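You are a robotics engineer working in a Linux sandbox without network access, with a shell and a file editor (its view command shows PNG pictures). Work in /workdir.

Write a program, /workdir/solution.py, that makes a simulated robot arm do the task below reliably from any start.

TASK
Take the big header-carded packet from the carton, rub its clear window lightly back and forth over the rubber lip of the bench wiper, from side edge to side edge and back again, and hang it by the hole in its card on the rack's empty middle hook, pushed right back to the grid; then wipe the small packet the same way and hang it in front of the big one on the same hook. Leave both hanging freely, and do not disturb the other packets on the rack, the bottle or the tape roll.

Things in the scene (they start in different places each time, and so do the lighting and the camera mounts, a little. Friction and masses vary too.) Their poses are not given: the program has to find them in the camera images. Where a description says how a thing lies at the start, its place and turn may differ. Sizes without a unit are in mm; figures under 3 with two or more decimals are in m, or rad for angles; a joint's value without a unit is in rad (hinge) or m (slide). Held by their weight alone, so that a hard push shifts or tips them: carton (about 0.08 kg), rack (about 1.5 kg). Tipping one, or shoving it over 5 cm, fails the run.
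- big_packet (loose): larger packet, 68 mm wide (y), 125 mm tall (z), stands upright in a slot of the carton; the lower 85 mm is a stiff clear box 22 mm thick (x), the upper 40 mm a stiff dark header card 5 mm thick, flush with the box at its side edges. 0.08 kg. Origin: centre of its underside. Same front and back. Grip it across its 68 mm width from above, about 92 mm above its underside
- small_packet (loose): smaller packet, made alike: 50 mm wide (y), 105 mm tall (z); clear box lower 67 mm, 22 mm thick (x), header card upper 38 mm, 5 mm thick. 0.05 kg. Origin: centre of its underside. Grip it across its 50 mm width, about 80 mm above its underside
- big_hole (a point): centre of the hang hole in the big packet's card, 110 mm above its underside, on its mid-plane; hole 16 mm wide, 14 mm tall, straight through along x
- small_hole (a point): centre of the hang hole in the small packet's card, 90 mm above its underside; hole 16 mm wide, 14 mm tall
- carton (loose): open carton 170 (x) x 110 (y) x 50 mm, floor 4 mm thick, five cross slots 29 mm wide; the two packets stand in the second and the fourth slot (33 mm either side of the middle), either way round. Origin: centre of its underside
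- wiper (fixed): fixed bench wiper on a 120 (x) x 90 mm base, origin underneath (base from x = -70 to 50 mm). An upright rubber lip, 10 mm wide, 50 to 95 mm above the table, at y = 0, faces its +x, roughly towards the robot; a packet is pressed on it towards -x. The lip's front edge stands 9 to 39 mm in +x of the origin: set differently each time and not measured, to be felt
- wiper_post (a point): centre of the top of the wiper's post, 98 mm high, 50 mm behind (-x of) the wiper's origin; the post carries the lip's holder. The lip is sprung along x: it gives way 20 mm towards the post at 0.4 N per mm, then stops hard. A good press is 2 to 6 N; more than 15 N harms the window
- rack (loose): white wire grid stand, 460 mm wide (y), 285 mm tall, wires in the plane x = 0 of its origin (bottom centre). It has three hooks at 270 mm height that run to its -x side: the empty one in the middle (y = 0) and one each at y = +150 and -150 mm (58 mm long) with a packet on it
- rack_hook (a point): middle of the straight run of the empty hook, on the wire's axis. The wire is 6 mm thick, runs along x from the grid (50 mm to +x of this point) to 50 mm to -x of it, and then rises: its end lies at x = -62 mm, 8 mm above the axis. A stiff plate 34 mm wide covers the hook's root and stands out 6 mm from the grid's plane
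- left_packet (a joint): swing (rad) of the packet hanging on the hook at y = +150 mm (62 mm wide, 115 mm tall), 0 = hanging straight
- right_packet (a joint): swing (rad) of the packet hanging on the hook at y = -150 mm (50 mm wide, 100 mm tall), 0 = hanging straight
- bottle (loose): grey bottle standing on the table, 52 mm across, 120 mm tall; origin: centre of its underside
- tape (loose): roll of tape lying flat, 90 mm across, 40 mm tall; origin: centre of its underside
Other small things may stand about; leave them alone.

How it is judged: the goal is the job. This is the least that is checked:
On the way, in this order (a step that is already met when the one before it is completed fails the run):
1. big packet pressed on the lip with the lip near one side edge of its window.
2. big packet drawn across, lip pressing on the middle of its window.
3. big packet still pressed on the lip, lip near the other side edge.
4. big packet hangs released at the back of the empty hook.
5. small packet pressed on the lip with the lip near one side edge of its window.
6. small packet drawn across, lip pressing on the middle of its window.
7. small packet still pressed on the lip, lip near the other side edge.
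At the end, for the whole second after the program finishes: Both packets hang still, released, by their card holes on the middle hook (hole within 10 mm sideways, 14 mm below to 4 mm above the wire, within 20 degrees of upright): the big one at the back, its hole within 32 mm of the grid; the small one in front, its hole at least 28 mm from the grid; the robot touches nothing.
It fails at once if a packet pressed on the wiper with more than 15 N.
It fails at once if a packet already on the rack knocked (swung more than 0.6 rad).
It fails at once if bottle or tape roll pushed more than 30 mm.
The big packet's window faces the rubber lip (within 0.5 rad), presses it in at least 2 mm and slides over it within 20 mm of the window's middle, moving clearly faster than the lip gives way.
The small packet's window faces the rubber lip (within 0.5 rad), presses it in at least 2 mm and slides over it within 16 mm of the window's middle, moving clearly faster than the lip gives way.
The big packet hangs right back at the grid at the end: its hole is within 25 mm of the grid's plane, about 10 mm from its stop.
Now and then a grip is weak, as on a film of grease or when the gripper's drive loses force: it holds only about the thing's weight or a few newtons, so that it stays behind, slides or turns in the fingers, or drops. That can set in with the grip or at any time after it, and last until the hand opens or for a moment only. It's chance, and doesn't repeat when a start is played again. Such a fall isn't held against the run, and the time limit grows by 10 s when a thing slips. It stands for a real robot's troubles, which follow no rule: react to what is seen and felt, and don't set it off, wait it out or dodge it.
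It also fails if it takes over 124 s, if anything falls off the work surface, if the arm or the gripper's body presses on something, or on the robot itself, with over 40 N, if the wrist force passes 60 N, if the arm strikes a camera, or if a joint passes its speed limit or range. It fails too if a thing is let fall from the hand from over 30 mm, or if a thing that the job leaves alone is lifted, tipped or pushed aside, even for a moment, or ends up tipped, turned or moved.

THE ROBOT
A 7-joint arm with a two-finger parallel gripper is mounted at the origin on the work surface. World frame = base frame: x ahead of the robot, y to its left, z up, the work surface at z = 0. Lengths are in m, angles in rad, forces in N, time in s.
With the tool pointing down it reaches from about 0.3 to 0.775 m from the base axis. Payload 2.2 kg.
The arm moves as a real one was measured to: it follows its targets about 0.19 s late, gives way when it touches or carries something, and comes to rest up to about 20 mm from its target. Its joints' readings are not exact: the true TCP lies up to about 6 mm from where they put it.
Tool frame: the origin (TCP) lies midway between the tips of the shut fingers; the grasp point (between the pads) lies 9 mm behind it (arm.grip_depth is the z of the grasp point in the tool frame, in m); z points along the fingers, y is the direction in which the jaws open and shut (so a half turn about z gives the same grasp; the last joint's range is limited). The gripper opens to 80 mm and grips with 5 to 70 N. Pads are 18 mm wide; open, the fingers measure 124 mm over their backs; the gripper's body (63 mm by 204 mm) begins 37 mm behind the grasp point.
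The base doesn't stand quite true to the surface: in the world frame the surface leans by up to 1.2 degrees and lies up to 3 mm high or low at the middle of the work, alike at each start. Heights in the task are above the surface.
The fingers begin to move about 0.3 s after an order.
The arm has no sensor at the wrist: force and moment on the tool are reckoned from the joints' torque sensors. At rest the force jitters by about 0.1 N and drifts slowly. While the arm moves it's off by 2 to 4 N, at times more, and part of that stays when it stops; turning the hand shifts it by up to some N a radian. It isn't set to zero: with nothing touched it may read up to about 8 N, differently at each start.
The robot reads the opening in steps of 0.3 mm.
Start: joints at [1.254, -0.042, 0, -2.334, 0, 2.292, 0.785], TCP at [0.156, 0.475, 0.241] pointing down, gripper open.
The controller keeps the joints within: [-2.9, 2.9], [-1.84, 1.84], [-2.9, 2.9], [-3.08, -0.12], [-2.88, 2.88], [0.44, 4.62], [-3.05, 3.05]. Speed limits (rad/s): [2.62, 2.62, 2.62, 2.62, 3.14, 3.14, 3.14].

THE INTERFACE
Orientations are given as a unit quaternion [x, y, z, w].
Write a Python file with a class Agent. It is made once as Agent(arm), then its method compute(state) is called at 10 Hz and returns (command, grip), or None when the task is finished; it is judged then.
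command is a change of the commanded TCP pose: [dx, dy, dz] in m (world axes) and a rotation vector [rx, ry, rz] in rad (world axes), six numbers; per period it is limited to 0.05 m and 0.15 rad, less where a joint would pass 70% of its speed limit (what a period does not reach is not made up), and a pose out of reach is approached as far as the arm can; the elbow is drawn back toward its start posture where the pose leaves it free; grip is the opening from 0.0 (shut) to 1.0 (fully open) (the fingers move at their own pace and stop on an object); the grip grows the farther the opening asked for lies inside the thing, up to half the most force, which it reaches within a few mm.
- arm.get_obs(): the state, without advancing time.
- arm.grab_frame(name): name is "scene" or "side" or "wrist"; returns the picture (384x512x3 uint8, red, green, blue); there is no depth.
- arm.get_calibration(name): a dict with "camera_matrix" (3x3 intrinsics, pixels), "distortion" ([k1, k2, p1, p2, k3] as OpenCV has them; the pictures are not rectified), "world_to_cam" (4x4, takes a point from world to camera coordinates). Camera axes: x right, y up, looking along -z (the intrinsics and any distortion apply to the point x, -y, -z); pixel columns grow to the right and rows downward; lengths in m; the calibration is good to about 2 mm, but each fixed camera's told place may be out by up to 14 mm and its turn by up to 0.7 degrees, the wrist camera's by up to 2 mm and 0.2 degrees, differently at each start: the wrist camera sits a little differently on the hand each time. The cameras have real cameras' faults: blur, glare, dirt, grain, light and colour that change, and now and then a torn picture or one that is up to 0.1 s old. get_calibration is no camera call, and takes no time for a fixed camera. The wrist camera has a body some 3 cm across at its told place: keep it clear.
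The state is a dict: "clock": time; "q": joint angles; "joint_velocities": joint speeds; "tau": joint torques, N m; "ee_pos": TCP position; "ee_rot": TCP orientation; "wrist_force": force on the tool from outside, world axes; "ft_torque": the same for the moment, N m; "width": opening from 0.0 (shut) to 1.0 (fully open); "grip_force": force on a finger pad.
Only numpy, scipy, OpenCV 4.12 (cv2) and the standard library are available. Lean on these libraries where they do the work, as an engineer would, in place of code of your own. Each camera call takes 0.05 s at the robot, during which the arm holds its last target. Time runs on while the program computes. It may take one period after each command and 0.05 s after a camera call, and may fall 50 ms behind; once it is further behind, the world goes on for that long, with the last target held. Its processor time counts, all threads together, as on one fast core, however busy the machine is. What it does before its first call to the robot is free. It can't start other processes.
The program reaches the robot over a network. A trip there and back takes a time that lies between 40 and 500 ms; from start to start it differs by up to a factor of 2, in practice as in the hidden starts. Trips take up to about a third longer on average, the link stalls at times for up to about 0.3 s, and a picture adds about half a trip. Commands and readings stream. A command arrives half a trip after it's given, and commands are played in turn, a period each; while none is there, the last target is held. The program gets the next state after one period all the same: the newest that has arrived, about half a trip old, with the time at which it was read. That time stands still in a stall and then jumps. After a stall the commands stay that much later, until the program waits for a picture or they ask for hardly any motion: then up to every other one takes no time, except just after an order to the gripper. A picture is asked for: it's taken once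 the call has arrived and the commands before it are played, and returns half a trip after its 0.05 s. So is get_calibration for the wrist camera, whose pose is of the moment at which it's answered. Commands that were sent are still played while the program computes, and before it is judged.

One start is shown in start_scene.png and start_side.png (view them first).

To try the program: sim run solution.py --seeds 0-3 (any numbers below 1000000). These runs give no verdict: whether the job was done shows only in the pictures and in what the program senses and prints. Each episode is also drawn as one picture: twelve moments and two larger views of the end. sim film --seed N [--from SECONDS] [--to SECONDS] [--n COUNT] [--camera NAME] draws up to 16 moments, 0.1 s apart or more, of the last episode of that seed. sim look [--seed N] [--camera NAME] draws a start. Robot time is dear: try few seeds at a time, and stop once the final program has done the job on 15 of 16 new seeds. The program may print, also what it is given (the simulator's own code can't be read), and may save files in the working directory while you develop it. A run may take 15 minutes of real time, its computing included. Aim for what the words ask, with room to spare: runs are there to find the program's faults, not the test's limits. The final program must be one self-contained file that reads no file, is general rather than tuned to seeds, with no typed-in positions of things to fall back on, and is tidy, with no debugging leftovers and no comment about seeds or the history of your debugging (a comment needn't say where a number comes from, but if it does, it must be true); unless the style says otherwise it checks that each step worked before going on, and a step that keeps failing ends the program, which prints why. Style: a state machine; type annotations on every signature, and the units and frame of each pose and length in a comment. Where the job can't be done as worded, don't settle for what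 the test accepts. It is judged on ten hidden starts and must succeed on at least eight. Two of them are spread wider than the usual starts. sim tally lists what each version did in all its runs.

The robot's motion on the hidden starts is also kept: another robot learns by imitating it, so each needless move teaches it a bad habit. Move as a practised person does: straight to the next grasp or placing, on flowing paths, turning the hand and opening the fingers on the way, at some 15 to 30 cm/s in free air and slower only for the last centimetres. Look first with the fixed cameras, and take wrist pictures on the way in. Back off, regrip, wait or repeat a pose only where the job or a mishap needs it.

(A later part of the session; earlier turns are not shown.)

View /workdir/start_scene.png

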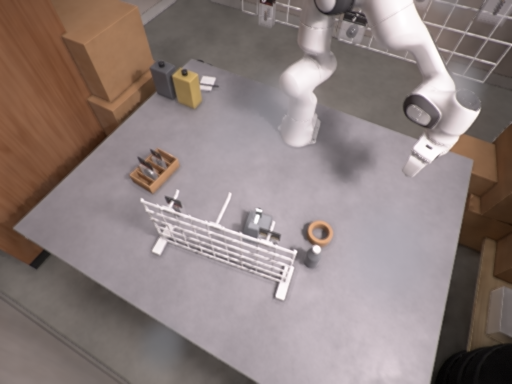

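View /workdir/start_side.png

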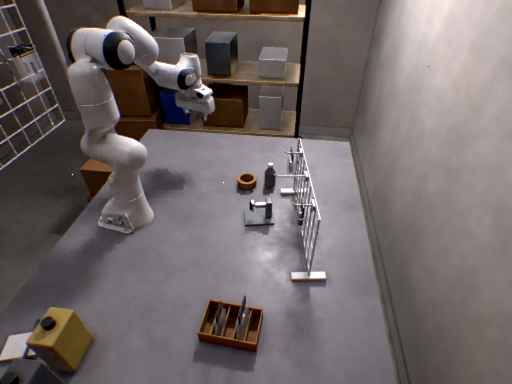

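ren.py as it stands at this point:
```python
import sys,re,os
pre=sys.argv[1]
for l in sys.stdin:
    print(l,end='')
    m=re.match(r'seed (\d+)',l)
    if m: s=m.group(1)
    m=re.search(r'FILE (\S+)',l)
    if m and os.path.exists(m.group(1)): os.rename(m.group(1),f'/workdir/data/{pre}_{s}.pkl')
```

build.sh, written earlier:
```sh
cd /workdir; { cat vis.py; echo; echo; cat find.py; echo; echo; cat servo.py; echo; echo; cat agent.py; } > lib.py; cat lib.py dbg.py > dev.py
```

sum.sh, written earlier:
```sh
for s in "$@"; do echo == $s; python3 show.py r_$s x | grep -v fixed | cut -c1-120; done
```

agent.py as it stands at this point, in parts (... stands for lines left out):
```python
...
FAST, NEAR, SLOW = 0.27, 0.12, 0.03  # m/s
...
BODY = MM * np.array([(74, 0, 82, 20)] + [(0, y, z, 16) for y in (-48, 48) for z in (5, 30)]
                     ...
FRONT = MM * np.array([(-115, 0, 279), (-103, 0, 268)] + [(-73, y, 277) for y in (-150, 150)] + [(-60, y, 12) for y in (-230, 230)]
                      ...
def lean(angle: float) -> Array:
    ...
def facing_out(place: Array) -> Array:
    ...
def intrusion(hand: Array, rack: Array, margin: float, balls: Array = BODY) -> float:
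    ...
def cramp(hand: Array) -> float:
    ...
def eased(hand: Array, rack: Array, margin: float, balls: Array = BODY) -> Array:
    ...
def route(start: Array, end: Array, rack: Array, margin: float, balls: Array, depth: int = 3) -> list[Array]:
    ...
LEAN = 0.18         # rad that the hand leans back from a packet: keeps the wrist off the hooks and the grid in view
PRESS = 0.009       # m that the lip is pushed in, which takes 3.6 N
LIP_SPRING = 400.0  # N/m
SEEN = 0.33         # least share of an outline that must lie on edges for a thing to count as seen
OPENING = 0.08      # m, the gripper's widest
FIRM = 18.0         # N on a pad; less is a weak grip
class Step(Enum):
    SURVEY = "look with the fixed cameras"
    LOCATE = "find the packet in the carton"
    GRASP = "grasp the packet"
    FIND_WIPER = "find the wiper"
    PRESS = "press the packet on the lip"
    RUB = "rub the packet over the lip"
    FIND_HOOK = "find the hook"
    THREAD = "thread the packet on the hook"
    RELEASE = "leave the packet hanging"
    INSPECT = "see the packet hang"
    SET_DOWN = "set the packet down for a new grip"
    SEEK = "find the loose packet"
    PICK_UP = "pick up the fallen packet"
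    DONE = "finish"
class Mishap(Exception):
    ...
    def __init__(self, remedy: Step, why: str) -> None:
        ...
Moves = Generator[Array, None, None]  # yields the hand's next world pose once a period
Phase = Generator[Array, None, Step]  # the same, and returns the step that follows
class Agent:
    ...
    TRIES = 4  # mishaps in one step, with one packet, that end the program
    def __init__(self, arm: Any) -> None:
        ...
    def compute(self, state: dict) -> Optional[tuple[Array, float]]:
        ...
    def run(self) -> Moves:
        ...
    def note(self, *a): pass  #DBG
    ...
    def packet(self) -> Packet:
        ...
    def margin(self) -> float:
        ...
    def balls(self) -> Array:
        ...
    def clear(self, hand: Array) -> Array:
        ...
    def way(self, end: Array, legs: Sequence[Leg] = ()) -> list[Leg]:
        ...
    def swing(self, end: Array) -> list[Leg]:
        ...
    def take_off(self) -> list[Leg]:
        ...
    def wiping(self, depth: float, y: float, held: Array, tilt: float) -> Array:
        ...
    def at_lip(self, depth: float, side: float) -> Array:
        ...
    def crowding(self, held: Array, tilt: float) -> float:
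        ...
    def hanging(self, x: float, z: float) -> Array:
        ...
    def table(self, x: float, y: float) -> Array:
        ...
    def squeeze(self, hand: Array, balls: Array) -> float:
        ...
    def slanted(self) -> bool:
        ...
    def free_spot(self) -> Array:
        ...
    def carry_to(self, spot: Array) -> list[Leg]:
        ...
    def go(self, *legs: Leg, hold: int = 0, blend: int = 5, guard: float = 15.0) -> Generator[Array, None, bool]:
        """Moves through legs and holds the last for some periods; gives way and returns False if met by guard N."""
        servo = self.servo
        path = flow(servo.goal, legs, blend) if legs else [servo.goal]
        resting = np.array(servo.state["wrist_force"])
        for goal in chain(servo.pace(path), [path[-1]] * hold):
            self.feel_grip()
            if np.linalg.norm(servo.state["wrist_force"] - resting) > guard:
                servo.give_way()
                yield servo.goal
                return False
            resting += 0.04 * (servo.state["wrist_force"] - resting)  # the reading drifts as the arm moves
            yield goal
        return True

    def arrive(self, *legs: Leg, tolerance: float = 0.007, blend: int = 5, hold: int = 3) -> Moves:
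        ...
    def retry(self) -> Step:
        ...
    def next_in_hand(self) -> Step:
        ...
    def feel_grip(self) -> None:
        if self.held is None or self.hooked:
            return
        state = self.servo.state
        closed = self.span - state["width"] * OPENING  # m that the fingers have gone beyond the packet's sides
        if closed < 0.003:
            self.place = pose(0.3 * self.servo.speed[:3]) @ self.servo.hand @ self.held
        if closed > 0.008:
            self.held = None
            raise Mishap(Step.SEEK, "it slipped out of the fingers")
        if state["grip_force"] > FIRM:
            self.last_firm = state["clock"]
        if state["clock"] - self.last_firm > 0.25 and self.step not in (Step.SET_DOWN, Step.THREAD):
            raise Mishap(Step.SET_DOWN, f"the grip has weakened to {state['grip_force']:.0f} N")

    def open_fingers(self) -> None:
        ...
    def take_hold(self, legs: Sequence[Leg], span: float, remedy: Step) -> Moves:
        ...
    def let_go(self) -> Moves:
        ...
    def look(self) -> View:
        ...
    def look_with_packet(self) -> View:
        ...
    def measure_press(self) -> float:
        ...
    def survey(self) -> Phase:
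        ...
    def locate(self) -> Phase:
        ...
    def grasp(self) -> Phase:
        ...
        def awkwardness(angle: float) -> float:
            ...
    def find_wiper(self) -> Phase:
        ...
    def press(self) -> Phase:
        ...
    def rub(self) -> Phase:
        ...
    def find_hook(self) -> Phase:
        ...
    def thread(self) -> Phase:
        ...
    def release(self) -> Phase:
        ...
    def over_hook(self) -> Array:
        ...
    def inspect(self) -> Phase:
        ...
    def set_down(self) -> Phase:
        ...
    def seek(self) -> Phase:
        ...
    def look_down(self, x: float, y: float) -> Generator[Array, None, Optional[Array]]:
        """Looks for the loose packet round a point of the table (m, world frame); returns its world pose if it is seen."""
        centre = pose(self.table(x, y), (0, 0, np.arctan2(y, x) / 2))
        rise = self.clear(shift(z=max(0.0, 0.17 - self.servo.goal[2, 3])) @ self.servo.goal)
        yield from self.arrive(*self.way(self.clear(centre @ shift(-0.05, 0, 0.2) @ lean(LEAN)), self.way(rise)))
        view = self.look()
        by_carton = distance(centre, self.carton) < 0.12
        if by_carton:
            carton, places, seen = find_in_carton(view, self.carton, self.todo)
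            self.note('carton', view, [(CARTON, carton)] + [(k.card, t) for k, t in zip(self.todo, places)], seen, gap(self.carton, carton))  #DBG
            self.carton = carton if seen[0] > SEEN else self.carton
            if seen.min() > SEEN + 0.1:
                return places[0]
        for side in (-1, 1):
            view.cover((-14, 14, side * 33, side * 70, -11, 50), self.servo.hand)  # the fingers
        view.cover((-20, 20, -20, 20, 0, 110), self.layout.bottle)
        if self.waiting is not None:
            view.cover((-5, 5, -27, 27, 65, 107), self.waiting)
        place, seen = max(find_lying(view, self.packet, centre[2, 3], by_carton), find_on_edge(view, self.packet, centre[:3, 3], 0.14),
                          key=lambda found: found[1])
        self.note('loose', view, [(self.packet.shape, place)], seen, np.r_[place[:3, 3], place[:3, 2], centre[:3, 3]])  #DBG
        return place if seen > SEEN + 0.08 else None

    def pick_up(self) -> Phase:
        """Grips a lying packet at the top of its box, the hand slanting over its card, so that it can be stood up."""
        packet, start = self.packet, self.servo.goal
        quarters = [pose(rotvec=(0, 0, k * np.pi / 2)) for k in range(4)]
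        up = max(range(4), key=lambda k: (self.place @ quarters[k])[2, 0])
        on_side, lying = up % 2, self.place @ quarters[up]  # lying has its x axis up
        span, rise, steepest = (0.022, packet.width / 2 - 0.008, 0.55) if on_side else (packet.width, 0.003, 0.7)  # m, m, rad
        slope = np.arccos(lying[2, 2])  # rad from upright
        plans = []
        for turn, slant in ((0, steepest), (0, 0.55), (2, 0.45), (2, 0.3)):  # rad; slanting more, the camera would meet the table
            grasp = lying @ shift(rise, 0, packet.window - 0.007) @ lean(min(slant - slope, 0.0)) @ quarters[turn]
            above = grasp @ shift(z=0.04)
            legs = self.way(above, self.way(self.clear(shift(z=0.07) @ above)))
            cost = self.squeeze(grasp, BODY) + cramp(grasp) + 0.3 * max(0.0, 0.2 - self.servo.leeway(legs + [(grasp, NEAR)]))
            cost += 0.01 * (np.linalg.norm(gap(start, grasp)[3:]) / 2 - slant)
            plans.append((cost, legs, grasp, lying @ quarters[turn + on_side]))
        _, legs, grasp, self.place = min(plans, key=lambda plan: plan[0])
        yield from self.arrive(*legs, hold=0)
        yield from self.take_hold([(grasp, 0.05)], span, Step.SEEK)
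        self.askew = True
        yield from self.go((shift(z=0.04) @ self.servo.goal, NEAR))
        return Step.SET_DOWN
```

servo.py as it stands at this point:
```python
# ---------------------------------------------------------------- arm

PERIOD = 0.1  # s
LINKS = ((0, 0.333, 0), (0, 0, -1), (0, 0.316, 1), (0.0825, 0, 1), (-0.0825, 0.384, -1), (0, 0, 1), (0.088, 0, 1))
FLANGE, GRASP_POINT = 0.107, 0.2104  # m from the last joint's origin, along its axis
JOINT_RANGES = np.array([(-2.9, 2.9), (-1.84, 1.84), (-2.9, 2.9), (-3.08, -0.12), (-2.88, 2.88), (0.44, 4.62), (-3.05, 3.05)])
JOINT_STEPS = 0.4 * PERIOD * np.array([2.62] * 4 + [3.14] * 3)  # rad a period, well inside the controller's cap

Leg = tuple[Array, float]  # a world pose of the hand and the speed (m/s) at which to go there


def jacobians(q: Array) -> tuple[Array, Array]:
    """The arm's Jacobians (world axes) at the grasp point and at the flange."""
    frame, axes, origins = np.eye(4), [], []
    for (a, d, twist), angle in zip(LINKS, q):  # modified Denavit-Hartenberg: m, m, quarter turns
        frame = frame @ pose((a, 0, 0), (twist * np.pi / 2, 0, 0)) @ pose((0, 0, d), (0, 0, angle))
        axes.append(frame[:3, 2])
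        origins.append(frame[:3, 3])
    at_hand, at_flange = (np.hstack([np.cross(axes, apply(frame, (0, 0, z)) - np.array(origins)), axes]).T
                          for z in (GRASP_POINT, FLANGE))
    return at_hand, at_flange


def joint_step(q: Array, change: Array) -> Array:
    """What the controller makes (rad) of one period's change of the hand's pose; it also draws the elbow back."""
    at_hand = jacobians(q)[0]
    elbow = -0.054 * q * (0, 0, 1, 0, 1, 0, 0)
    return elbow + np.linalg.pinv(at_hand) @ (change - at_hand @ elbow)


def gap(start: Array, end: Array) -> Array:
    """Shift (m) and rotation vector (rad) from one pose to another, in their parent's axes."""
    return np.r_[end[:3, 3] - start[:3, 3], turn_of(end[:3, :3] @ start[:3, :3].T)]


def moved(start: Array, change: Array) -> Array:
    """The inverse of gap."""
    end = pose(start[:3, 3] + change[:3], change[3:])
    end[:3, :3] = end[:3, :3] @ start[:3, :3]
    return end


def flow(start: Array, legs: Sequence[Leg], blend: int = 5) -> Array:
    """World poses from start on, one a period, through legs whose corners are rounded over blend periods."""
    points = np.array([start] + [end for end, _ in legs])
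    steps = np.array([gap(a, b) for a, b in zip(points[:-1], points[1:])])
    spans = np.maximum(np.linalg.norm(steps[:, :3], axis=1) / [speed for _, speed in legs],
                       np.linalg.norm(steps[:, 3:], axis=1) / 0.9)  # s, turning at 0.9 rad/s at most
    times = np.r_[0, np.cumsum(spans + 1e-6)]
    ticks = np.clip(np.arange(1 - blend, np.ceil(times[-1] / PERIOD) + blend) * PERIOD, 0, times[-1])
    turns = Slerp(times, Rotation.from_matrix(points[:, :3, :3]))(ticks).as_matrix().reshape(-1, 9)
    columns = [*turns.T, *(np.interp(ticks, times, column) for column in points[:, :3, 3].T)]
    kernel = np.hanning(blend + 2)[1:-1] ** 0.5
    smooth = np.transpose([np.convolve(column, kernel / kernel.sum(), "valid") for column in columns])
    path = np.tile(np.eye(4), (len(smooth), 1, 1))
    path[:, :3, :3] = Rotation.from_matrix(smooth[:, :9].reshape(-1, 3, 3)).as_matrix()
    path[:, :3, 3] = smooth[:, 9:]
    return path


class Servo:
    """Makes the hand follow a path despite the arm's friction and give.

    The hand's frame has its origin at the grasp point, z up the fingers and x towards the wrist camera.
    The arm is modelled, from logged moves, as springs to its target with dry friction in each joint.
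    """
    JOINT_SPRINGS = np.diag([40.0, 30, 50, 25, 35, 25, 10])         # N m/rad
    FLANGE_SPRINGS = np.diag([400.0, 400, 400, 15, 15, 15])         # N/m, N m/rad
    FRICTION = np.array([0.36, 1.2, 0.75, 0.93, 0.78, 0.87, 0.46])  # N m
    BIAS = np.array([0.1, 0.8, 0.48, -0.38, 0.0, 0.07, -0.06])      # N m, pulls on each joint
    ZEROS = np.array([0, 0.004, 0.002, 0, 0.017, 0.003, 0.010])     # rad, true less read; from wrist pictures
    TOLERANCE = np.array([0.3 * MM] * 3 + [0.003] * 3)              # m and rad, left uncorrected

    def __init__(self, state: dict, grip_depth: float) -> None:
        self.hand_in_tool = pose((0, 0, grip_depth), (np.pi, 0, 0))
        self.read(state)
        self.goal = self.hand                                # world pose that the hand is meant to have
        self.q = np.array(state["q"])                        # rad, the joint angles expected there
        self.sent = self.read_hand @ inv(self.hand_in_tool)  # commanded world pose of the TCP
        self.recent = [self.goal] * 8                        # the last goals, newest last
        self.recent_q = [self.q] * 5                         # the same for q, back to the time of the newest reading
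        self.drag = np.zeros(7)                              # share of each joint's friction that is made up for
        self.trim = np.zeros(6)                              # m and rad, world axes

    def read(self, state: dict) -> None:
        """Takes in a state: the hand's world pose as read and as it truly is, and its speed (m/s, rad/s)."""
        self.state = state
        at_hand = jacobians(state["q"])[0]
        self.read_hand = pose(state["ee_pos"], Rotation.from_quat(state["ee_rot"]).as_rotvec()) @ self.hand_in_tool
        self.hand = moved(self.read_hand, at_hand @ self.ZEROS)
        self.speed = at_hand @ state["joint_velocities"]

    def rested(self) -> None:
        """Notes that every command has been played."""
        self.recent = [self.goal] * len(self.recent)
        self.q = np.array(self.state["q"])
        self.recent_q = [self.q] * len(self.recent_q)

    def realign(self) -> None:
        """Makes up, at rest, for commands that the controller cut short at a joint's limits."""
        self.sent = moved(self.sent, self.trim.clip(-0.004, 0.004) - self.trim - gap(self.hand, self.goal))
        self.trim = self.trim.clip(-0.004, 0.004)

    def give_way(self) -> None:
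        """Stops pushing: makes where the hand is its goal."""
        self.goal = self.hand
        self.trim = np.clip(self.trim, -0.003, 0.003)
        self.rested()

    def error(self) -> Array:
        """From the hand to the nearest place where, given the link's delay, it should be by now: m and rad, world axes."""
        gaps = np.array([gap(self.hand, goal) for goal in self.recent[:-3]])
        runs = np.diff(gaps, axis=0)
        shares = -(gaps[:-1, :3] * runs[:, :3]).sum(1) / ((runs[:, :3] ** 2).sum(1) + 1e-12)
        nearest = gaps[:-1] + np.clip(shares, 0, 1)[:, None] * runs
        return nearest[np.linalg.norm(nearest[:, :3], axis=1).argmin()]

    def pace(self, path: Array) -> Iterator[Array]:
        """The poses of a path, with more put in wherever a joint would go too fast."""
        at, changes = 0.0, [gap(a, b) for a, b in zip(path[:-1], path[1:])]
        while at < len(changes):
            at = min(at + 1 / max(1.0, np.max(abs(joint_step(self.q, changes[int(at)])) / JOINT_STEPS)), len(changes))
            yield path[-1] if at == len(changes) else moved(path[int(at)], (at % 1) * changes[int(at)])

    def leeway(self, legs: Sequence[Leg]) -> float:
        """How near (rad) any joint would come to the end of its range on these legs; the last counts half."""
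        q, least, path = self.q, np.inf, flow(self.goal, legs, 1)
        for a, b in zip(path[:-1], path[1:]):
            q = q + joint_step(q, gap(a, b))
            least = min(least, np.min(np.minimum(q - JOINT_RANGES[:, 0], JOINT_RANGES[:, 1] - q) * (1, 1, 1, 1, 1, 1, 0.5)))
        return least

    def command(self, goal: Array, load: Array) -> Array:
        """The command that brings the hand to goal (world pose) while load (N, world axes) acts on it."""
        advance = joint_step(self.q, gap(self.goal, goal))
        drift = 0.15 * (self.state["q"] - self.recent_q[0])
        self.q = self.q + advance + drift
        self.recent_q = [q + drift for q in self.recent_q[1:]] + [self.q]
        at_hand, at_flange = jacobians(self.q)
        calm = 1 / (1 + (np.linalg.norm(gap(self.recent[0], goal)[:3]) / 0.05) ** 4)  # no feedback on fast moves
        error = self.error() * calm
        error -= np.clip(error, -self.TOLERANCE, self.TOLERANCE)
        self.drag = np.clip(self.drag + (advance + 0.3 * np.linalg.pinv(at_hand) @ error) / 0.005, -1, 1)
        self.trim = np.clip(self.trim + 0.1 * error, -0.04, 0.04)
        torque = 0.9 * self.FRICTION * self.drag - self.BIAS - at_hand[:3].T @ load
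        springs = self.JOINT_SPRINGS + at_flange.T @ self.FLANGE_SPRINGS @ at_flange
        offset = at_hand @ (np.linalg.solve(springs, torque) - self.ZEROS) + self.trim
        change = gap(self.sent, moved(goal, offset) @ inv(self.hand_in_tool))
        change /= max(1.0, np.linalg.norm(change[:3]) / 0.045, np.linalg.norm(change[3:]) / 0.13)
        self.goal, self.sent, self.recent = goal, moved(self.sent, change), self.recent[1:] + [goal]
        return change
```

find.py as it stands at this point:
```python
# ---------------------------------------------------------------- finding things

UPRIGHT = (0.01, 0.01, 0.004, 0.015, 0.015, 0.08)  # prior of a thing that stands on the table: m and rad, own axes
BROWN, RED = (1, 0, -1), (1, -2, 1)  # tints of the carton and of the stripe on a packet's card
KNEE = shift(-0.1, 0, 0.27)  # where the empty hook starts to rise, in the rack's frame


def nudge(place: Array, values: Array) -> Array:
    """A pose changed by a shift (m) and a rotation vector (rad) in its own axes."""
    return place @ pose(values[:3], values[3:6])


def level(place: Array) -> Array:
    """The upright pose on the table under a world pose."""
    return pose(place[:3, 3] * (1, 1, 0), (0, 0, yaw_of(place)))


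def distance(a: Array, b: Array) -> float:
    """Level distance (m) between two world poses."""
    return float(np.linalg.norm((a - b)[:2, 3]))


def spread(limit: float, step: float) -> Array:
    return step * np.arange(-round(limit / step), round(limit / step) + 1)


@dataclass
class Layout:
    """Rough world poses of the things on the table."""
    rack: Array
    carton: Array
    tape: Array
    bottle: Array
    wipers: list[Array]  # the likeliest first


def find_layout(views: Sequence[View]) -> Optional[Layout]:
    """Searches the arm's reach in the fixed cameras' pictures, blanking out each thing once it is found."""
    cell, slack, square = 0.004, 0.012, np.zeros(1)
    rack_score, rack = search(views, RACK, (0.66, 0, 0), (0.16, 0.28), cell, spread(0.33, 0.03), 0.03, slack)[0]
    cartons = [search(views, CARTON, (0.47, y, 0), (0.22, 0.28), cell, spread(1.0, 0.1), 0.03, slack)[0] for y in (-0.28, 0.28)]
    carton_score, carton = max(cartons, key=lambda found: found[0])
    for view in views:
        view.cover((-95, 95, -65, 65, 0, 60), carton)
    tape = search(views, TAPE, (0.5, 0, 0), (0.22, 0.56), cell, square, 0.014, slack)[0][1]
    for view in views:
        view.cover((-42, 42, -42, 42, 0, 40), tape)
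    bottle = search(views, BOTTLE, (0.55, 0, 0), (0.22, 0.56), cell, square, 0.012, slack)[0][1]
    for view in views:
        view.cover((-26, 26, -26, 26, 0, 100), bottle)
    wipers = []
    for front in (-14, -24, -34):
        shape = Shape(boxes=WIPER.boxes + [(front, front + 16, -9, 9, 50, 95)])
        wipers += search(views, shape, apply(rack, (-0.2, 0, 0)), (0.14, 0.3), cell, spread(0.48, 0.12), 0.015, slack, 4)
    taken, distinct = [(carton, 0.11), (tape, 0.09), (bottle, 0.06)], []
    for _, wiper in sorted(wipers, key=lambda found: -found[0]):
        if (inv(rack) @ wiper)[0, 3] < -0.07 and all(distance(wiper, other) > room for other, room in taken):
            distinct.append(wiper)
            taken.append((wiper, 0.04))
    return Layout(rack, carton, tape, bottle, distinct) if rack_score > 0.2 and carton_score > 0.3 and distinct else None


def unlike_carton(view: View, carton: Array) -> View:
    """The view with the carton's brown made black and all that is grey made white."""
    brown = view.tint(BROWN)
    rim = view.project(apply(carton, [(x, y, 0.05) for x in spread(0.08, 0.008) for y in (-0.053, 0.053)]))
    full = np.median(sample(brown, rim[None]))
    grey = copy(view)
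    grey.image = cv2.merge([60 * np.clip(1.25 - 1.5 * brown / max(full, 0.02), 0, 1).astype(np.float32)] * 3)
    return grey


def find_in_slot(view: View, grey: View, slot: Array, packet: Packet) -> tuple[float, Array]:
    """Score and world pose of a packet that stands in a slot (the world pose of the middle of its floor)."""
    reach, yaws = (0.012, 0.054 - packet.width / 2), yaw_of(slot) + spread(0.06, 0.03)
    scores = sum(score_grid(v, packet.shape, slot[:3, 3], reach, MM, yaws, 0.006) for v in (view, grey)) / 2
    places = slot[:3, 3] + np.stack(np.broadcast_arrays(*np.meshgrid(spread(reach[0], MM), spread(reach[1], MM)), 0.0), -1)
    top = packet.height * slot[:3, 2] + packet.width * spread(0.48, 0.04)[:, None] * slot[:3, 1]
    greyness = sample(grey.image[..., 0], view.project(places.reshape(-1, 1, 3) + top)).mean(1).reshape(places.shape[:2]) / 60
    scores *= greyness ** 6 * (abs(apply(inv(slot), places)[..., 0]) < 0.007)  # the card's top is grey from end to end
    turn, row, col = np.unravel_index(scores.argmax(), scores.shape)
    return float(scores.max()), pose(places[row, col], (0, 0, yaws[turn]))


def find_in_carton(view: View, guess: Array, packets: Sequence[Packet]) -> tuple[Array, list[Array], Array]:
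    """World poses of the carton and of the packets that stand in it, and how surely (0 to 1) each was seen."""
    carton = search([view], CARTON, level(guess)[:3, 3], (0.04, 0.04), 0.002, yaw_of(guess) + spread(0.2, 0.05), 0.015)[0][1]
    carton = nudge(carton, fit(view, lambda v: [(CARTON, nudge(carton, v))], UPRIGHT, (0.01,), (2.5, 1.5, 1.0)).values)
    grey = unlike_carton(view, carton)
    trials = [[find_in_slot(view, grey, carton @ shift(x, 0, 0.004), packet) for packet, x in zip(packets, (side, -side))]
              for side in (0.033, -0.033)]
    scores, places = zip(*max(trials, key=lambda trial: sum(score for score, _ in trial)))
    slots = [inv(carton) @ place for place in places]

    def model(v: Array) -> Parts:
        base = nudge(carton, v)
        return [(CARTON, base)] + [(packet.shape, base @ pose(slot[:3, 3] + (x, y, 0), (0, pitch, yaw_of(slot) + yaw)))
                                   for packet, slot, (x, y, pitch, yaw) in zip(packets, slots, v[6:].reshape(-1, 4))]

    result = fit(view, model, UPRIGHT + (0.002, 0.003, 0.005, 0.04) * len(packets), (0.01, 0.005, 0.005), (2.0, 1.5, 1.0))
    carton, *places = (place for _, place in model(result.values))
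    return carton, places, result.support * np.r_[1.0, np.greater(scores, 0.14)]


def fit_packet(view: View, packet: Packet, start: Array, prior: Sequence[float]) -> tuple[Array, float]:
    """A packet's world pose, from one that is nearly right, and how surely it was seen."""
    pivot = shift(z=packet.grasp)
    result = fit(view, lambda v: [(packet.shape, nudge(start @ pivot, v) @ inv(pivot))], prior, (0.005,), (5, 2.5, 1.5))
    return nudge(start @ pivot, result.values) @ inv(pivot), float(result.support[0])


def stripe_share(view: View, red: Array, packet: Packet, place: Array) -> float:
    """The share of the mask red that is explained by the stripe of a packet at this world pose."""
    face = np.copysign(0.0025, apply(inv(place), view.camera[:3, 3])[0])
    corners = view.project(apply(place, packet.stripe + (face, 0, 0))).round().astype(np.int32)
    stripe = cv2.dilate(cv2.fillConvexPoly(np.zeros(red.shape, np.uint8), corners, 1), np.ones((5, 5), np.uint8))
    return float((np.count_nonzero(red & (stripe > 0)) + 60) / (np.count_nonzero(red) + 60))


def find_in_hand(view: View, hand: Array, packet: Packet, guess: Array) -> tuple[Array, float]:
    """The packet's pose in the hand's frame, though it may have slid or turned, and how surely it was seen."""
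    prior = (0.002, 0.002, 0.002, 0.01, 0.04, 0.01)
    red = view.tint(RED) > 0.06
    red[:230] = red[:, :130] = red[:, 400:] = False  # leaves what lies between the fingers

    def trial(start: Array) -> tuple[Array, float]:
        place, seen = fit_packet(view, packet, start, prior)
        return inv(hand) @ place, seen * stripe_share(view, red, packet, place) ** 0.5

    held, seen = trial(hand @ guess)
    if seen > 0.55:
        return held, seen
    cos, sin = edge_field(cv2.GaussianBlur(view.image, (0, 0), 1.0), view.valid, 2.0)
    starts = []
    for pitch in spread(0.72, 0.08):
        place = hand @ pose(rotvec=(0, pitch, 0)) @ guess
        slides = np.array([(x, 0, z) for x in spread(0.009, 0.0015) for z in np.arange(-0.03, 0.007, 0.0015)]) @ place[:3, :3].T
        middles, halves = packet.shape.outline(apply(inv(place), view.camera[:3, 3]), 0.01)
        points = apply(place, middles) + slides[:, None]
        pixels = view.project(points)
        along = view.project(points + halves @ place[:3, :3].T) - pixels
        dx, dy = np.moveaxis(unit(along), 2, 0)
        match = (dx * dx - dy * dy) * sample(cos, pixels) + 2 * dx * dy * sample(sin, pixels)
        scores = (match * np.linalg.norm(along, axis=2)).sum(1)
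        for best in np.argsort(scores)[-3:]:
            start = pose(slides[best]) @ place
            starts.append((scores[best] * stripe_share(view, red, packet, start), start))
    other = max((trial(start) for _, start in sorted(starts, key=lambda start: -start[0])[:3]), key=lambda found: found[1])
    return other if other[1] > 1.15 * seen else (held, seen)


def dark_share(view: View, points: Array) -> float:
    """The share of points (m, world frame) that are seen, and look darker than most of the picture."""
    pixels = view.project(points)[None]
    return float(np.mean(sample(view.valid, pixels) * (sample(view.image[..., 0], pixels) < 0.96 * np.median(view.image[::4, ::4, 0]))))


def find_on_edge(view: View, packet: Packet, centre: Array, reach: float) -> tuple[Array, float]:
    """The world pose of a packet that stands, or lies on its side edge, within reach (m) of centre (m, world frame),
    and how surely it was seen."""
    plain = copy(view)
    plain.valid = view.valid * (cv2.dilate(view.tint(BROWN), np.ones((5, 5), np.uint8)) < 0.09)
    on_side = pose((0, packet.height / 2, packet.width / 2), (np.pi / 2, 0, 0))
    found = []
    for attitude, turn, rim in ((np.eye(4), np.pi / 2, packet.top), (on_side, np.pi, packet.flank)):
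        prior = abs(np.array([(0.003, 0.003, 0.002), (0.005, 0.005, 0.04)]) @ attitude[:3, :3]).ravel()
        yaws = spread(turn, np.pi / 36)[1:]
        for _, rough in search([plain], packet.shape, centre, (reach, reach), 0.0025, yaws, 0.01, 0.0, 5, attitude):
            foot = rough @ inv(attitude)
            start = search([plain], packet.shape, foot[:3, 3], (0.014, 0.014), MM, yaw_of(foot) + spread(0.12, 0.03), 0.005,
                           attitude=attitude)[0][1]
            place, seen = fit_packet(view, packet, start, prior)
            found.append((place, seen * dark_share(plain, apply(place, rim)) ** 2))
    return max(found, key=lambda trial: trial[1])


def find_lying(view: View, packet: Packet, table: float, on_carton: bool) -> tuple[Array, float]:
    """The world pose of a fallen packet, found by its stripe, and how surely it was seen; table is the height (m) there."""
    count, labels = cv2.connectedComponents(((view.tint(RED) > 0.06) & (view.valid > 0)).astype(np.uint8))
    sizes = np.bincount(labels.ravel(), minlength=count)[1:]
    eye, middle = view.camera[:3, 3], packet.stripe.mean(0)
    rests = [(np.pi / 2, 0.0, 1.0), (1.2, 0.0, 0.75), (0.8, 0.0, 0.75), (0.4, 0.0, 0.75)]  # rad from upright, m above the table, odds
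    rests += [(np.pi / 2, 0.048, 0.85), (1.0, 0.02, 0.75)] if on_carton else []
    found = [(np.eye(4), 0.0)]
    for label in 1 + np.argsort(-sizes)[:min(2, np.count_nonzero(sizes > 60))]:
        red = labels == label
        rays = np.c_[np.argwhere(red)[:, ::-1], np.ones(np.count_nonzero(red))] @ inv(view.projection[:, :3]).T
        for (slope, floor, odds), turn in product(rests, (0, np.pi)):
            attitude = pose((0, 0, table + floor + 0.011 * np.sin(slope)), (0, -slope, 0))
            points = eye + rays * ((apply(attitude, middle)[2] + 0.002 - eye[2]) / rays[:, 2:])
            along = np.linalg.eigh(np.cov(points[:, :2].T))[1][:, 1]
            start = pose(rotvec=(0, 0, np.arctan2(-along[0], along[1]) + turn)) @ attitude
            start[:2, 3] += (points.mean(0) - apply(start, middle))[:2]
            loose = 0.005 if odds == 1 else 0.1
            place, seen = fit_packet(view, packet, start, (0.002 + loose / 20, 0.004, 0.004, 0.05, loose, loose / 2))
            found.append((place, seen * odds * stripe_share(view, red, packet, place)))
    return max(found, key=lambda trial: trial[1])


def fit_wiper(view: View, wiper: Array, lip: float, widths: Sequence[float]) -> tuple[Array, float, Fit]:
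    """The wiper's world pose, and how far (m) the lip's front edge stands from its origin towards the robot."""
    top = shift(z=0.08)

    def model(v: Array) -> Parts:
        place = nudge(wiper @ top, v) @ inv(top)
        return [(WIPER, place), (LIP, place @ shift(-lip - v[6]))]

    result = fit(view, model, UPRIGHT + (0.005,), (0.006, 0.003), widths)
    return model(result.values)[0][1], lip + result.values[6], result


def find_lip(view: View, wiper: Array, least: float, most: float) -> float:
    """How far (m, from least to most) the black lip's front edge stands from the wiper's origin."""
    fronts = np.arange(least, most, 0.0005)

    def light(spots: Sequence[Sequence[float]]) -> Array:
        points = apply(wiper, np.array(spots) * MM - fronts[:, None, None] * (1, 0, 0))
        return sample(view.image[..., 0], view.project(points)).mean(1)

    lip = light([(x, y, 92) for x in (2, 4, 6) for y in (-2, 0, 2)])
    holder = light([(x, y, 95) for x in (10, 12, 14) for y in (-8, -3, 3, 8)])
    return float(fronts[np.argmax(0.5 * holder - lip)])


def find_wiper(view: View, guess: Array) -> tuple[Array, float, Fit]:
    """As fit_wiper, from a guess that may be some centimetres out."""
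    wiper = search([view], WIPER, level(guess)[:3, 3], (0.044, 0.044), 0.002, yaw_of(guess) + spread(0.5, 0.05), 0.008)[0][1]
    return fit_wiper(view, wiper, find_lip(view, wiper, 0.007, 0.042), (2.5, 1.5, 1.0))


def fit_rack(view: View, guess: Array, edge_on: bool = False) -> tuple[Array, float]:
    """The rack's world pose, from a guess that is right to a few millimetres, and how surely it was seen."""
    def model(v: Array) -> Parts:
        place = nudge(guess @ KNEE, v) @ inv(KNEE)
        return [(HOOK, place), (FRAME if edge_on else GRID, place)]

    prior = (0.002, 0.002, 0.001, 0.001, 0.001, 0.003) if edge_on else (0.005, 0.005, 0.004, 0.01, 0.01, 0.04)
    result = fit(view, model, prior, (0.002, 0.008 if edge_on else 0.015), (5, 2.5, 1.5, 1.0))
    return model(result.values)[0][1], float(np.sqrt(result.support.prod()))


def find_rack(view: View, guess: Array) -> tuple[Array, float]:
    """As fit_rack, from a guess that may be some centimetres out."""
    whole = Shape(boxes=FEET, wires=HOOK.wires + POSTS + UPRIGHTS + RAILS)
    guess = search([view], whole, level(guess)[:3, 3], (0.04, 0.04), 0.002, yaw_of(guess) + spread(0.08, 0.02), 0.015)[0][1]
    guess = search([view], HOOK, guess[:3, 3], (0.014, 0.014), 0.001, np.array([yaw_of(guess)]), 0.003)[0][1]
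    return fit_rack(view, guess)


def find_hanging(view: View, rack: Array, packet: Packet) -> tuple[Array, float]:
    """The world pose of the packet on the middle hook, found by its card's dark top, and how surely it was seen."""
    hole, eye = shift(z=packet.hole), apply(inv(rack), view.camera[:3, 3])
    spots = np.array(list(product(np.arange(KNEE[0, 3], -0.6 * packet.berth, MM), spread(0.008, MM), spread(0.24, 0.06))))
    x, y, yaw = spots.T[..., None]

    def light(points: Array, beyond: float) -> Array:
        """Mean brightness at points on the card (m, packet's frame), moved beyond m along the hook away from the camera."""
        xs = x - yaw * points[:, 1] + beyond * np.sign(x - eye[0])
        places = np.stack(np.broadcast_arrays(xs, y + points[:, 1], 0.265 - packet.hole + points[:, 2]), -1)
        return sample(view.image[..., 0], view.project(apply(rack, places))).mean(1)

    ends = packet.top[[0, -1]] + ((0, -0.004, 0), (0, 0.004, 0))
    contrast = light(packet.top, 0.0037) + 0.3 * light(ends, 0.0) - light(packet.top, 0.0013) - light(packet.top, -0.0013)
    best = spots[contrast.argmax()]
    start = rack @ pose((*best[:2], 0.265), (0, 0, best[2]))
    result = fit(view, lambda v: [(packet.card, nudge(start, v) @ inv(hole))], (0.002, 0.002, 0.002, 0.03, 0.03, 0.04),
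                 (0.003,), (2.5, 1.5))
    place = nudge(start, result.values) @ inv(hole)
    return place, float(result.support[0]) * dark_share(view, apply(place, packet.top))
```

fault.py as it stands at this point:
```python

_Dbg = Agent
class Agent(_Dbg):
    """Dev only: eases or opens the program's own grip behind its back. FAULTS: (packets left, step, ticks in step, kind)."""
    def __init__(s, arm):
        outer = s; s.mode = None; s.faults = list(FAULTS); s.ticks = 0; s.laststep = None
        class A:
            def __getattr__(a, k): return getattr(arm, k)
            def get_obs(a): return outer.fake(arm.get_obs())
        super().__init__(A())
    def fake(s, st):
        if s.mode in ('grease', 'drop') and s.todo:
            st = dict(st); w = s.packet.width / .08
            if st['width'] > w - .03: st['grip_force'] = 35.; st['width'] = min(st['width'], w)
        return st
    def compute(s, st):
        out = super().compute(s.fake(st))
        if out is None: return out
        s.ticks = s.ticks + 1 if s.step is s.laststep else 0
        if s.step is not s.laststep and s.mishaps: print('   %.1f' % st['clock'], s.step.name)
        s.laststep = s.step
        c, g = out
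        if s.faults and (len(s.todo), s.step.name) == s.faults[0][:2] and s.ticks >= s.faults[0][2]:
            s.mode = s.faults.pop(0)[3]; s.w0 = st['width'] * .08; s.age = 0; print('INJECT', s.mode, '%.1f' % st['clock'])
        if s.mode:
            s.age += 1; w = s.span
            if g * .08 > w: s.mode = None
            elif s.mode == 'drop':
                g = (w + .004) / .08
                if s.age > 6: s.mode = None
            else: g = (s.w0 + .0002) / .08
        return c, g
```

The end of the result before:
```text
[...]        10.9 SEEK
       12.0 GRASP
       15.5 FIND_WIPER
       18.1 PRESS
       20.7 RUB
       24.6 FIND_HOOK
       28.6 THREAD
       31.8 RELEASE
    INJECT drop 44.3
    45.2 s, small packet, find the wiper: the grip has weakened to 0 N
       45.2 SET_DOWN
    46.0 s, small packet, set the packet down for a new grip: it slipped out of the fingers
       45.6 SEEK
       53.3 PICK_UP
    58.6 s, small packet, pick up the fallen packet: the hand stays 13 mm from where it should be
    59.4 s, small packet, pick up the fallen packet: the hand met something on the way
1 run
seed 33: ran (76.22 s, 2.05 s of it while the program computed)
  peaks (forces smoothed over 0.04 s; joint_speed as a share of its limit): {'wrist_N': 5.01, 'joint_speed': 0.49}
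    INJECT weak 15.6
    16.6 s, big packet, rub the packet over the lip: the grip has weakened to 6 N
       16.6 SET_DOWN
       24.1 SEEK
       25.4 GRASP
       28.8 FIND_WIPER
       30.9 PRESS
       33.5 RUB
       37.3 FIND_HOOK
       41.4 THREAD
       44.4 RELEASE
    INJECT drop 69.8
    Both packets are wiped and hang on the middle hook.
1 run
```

```bash
cd /workdir && sim film --seed 32 --from 44.5 --to 62.2 --n 16 --camera scene; sim film --seed 32 --from 44.5 --to 62.2 --n 16 --camera wrist; sh sum.sh 33
```

View /workdir/pics/part_11_32.png

View /workdir/pics/part_12_32.png

```text
picture: /workdir/pics/part_11_32.png
picture: /workdir/pics/part_12_32.png
== 33
  5.8 carton sup [0.74 0.62 0.57] [  9.4   3.9  -3.2   7.2   2.6 -41.6]
  8.8 grasped  [177.4   0.6  -1.   -1.5   0.    2.6   1.6]
 12.2 held sup [0.69] [-2.  -1.6  0.4 -0.6 10.6 -4.6]
 12.2 wiper sup [0.65 0.61] [ 17.    8.7   3.8   0.    8.9   6.3 -35. ]
 14.8 held sup [0.55] [ 0.2 -0.1  0.1  2.9 18.9  0.6]
 14.8 press sup [0.69 0.79] [  9.3   0.  -28.7   0.2  -0.6  -1.5  -3.7   0.6   2.4]
 17.9 held sup [0.51] [  0.2  -0.1  -0.1 -13.7 161.4  -4. ]
 21.3 held sup [0.56] [-0.1  0.1 -0.1  3.7  2.9 -5.7]
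 25.8 loose sup [0.75] [ 482.4    1.8   -1.9    2.5   -1.4 1000.   480.     0.    -0.9]
 28.8 grasped  [182.3   0.7   0.6  -2.3  -3.2  -1.5  -0.7]
 31.3 held sup [0.72] [ 0.2  0.2  0.6  2.3 10.2 -3. ]
 31.3 wiper sup [0.64 0.71] [17.1  0.1 -1.3 -0.8 -7.   1.8  5. ]
 33.9 held sup [0.58] [ 0.3  0.   0.3  4.8 13.7 -3.1]
 33.9 press sup [0.67 0.81] [  9.9   0.  -29.   -0.1   0.5  -1.4   1.4  -4.9  -0.1]
 37.6 held sup [0.63] [-0.  -0.  -0.1  0.1  2.5  0.6]
 37.6 press sup [0.66 0.78] [  8.    0.  -28.   -0.3  -0.4  -0.8   0.4  -7.4  -2.9]
 40.0 held sup [0.67] [ -0.2  -0.   -0.2  -3.4 -14.7   1.8]
 40.0 hook1 sup [0.58] [ 6.5  2.9  3.   9.1  5.7 18. ]
 41.7 held sup [0.68] [-0.  -0.  -0.  -0.8  0.8 -1.4]
 41.7 hook2 sup [0.47] [-0.2 -0.3  0.2 -0.4 -2.3 -0.3]
 44.8 held sup [0.68] [-0.1 -0.  -0.1  0.2 -0.4 -0.3]
 44.8 on sup [0.46] [ -0.7   0.   -0.6  -0.3  -0.9  -1.1 -86.1   0.1 270.5]
 49.7 hungrack sup [0.51] [ 1.  -0.4 -0.4  0.2  0.6  0. ]
 49.7 hung sup [0.86] [-17.7   0.7 264.3  -6.7  -8.6   1.3]
 52.6 carton sup [0.7 0.7] [0.6 0.4 1.4 0.1 5.9 1.3]
 55.3 grasped  [179.9   0.9  -1.1   0.    3.6   0.3   1.8]
 58.7 held sup [0.63] [-2.4 -1.5 -0.5  1.9 -0.3 -3.1]
 58.7 wiper sup [0.59 0.62] [16.5 -0.3  0.9  0.9 -0.3 -4.6  2.9]
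 61.3 held sup [0.51] [-0.  -0.1 -0.3  1.3 17.4 -3.6]
 61.3 press sup [0.68 0.89] [  8.7   0.  -20.2   0.8  -0.6  -2.    7.2   9.5   0.4]
 64.4 held sup [0.5] [ 0.   0.   0.   0.6  7.9 -2.5]
 64.4 press sup [0.68 0.87] [  7.4   0.  -19.8   0.2  -0.   -2.4   5.7   5.2  -0.5]
 67.2 held sup [0.58] [ -0.1   0.1   0.   -0.4 -24.8   0.9]
 67.2 hook2 sup [0.48] [-0.4  0.1  0.6  0.2  1.   0.9]
 70.2 held sup [0.55] [-0.3 -0.1 -0.3 -0.3  0.2  0.5]
 70.2 on sup [0.51] [  0.5   0.2  -0.   -0.   -0.4  -1.6 -87.3   0.2 269.9]
 74.7 hungrack sup [0.61] [-0.  -0.2 -0.3 -0.2  0.8 -0.1]
 74.7 hung sup [0.98] [-84.    0.3 263.9  -0.5   2.5  -0.9]
```

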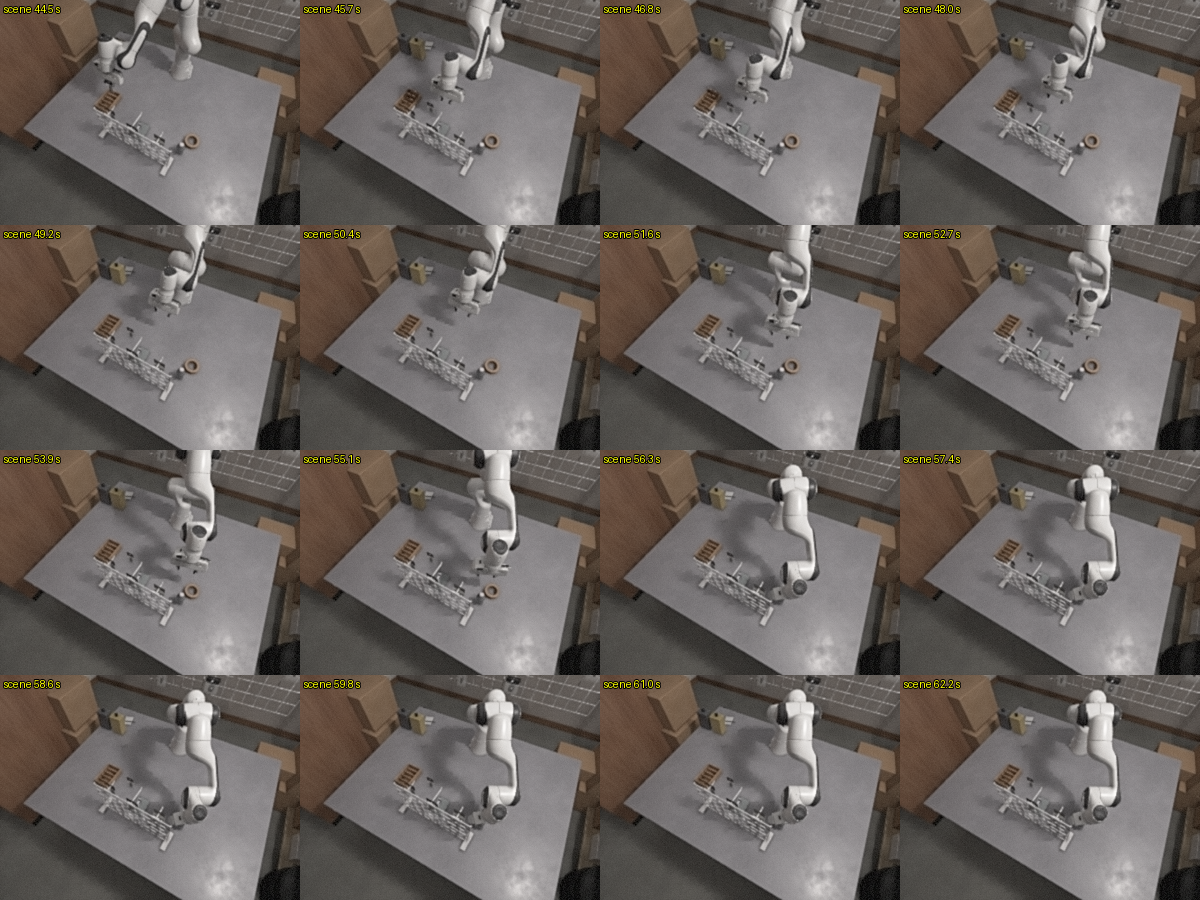

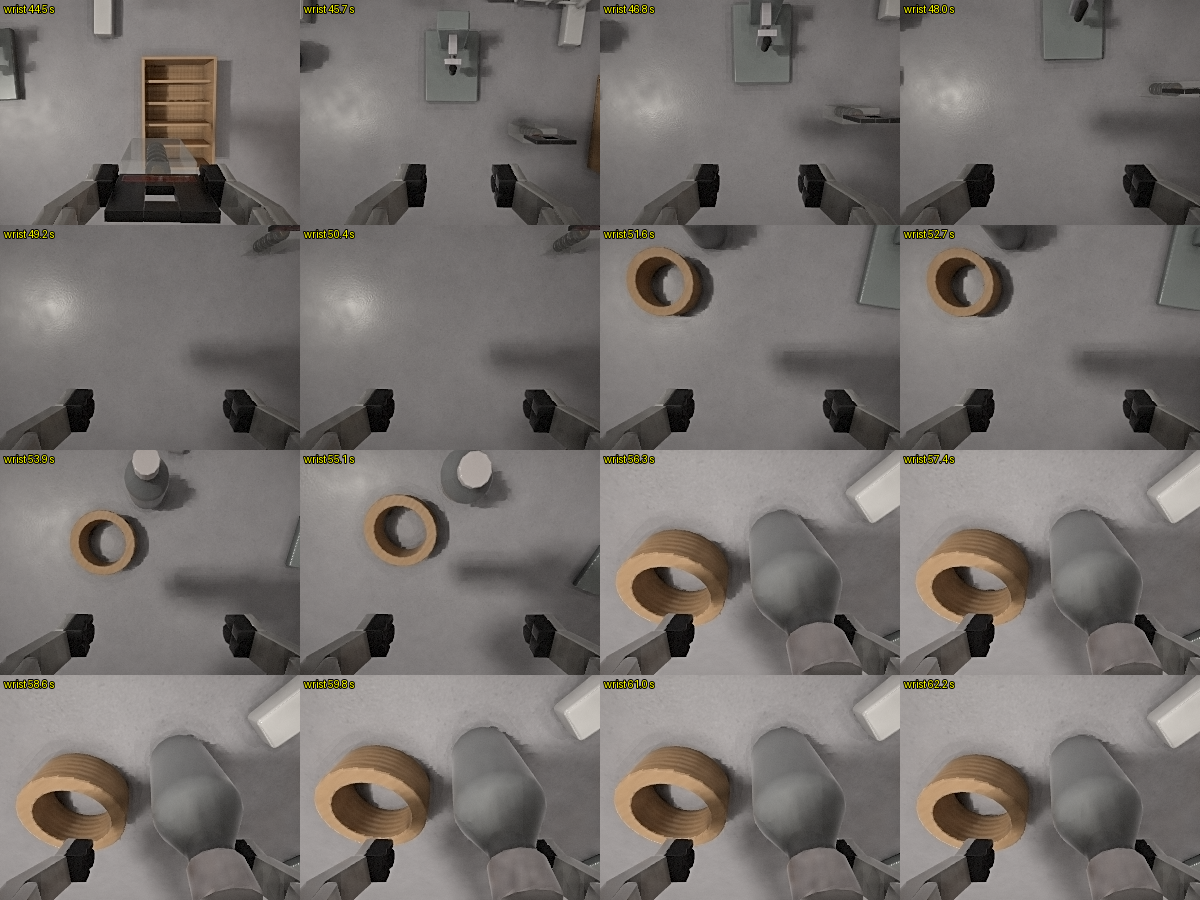

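```bash
cd /workdir && python3 - <<'E'
import pickle,numpy as np
for s in (0,2,13,14,22,25,28,31,33):
    d=pickle.load(open(f'/workdir/data/r_{s}.pkl','rb'))
    F=np.array([l['st']['wrist_force'] for l in d['log']]);n=np.linalg.norm(F-F[0],axis=1);st=np.array([l['step'] for l in d['log']])
    print(s,F[0].round(1),{k:round(n[st==k].max(),1) for k in dict.fromkeys(st)})
E
python3 - <<'E'
import os;os.chdir('/workdir')
def rep(a,b,n=1):
    global s
    assert s.count(a)>=1,a
    s=s.replace(a,b) if n==0 else s.replace(a,b,n)
s=open('agent.py').read()
rep('''        if closed < 0.003:
            self.place = pose(0.3 * self''','''        if closed < 0.003 and state["grip_force"] > 0.5:
            self.place = pose(0.15 * self''')
rep('''            if np.linalg.norm(servo.state["wrist_force"] - resting) > guard:
                servo.give_way()
                yield servo.goal
                return False
            resting += 0.04 * (servo.state["wrist_force"] - resting)  # the reading drifts as the arm moves
''','''            force = servo.state["wrist_force"]
            if max(np.linalg.norm(force - resting), np.linalg.norm(force - servo.unloaded) - 7.0) > guard:
                servo.give_way()
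                yield from [servo.goal] * 5
                return False
            resting += 0.04 * (force - resting)  # the reading drifts as the arm moves
''')
rep('''        view.cover((-20, 20, -20, 20, 0, 110), self.layout.bottle)
''','''        view.cover((-20, 20, -20, 20, 0, 110), self.layout.bottle)
        view.cover((-40, 40, -40, 40, 0, 40), self.layout.tape)
''')
rep('''            if seen.min() > SEEN + 0.1:
                return places[0]
''','''            if seen.min() > SEEN + 0.1:
                return places[0]
        else:
            view.cover((-85, 85, -55, 55, 0, 50), self.carton)
''')
rep('''        _, legs, grasp, self.place = min(plans, key=lambda plan: plan[0])
''','''        _, legs, grasp, self.place = min(plans, key=lambda plan: plan[0])
        self.note('plan', None, None, None, np.r_[[p[0] for p in plans], self.squeeze(grasp, BODY)])  #DBG
        if self.squeeze(grasp, BODY) > 0.04:
            raise Mishap(Step.DONE, "it lies too near other things to be gripped")
''')
open('agent.py','w').write(s)
s=open('servo.py').read()
rep('''        self.goal = self.hand   ''','''        self.unloaded = np.array(state["wrist_force"])       # N, world axes, read with nothing touched
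        self.goal = self.hand   ''')
open('servo.py','w').write(s)
s=open('find.py').read()
rep('''            found.append((place, seen * odds * stripe_share(view, red, packet, place)))''','''            whole = min(1.0, view.sees(apply(place, face)).mean() / 0.8)
            found.append((place, seen * odds * whole * stripe_share(view, red, packet, place)))''')
rep('''    found = [(np.eye(4), 0.0)]
''','''    face = [(0, y * packet.width, z * packet.height) for y in spread(0.5, 0.25) for z in 0.5 + spread(0.5, 0.25)]
    found = [(np.eye(4), 0.0)]
''')
open('find.py','w').write(s)
s=open('fault.py').read()
rep("if s.mode in ('grease', 'drop') and s.todo:","if s.mode == 'grease' and s.todo:")
rep("g = (w + .004) / .08\n                if s.age > 6","g = (w + .001) / .08\n                if s.age > 2")
open('fault.py','w').write(s)
E
sh build.sh; . ./mk.sh
mk fa.py "[(1,'FIND_WIPER',14,'drop')]"
mk fb.py "[(2,'FIND_HOOK',12,'drop'),(1,'PRESS',3,'grease')]"
(sim run fa.py --seeds 32 | python3 ren.py r | grep -v -e FILE -e printed -e drawn) ; (sim run fb.py --seeds 34 | python3 ren.py r | grep -v -e FILE -e printed -e drawn)
```

```text
seed 32: ran (74.58 s, 2.3 s of it while the program computed)
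  peaks (forces smoothed over 0.04 s; joint_speed as a share of its limit): {'wrist_N': 13.48, 'joint_speed': 0.32}
    INJECT drop 38.3
    39.1 s, small packet, find the wiper: the grip has weakened to 0 N
       39.1 SET_DOWN
    39.3 s, small packet, set the packet down for a new grip: it slipped out of the fingers
       39.3 SEEK
       40.5 PICK_UP
    46.6 s, small packet, pick up the fallen packet: the fingers met something on the way in
       46.6 SEEK
       51.3 GRASP
       55.0 FIND_WIPER
       56.8 PRESS
       59.5 RUB
       62.6 FIND_HOOK
       65.1 THREAD
       68.3 RELEASE
    Both packets are wiped and hang on the middle hook.
1 run
seed 34: ran (42.95 s, 4.12 s of it while the program computed)
  peaks (forces smoothed over 0.04 s; joint_speed as a share of its limit): {'wrist_N': 26.36, 'joint_speed': 0.44}
    INJECT drop 19.6
    20.4 s, big packet, find the hook: the grip has weakened to 0 N
       20.0 SET_DOWN
    20.8 s, big packet, set the packet down for a new grip: it slipped out of the fingers
       20.5 SEEK
       27.9 PICK_UP
    33.0 s, big packet, pick up the fallen packet: the fingers met something on the way in
       33.0 SEEK
    41.2 s, big packet, find the loose packet: it is not to be seen
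    Stopped.
1 run
Traceback (most recent call last):
  File "<stdin>", line 4, in <module>
KeyError: 'step'
```

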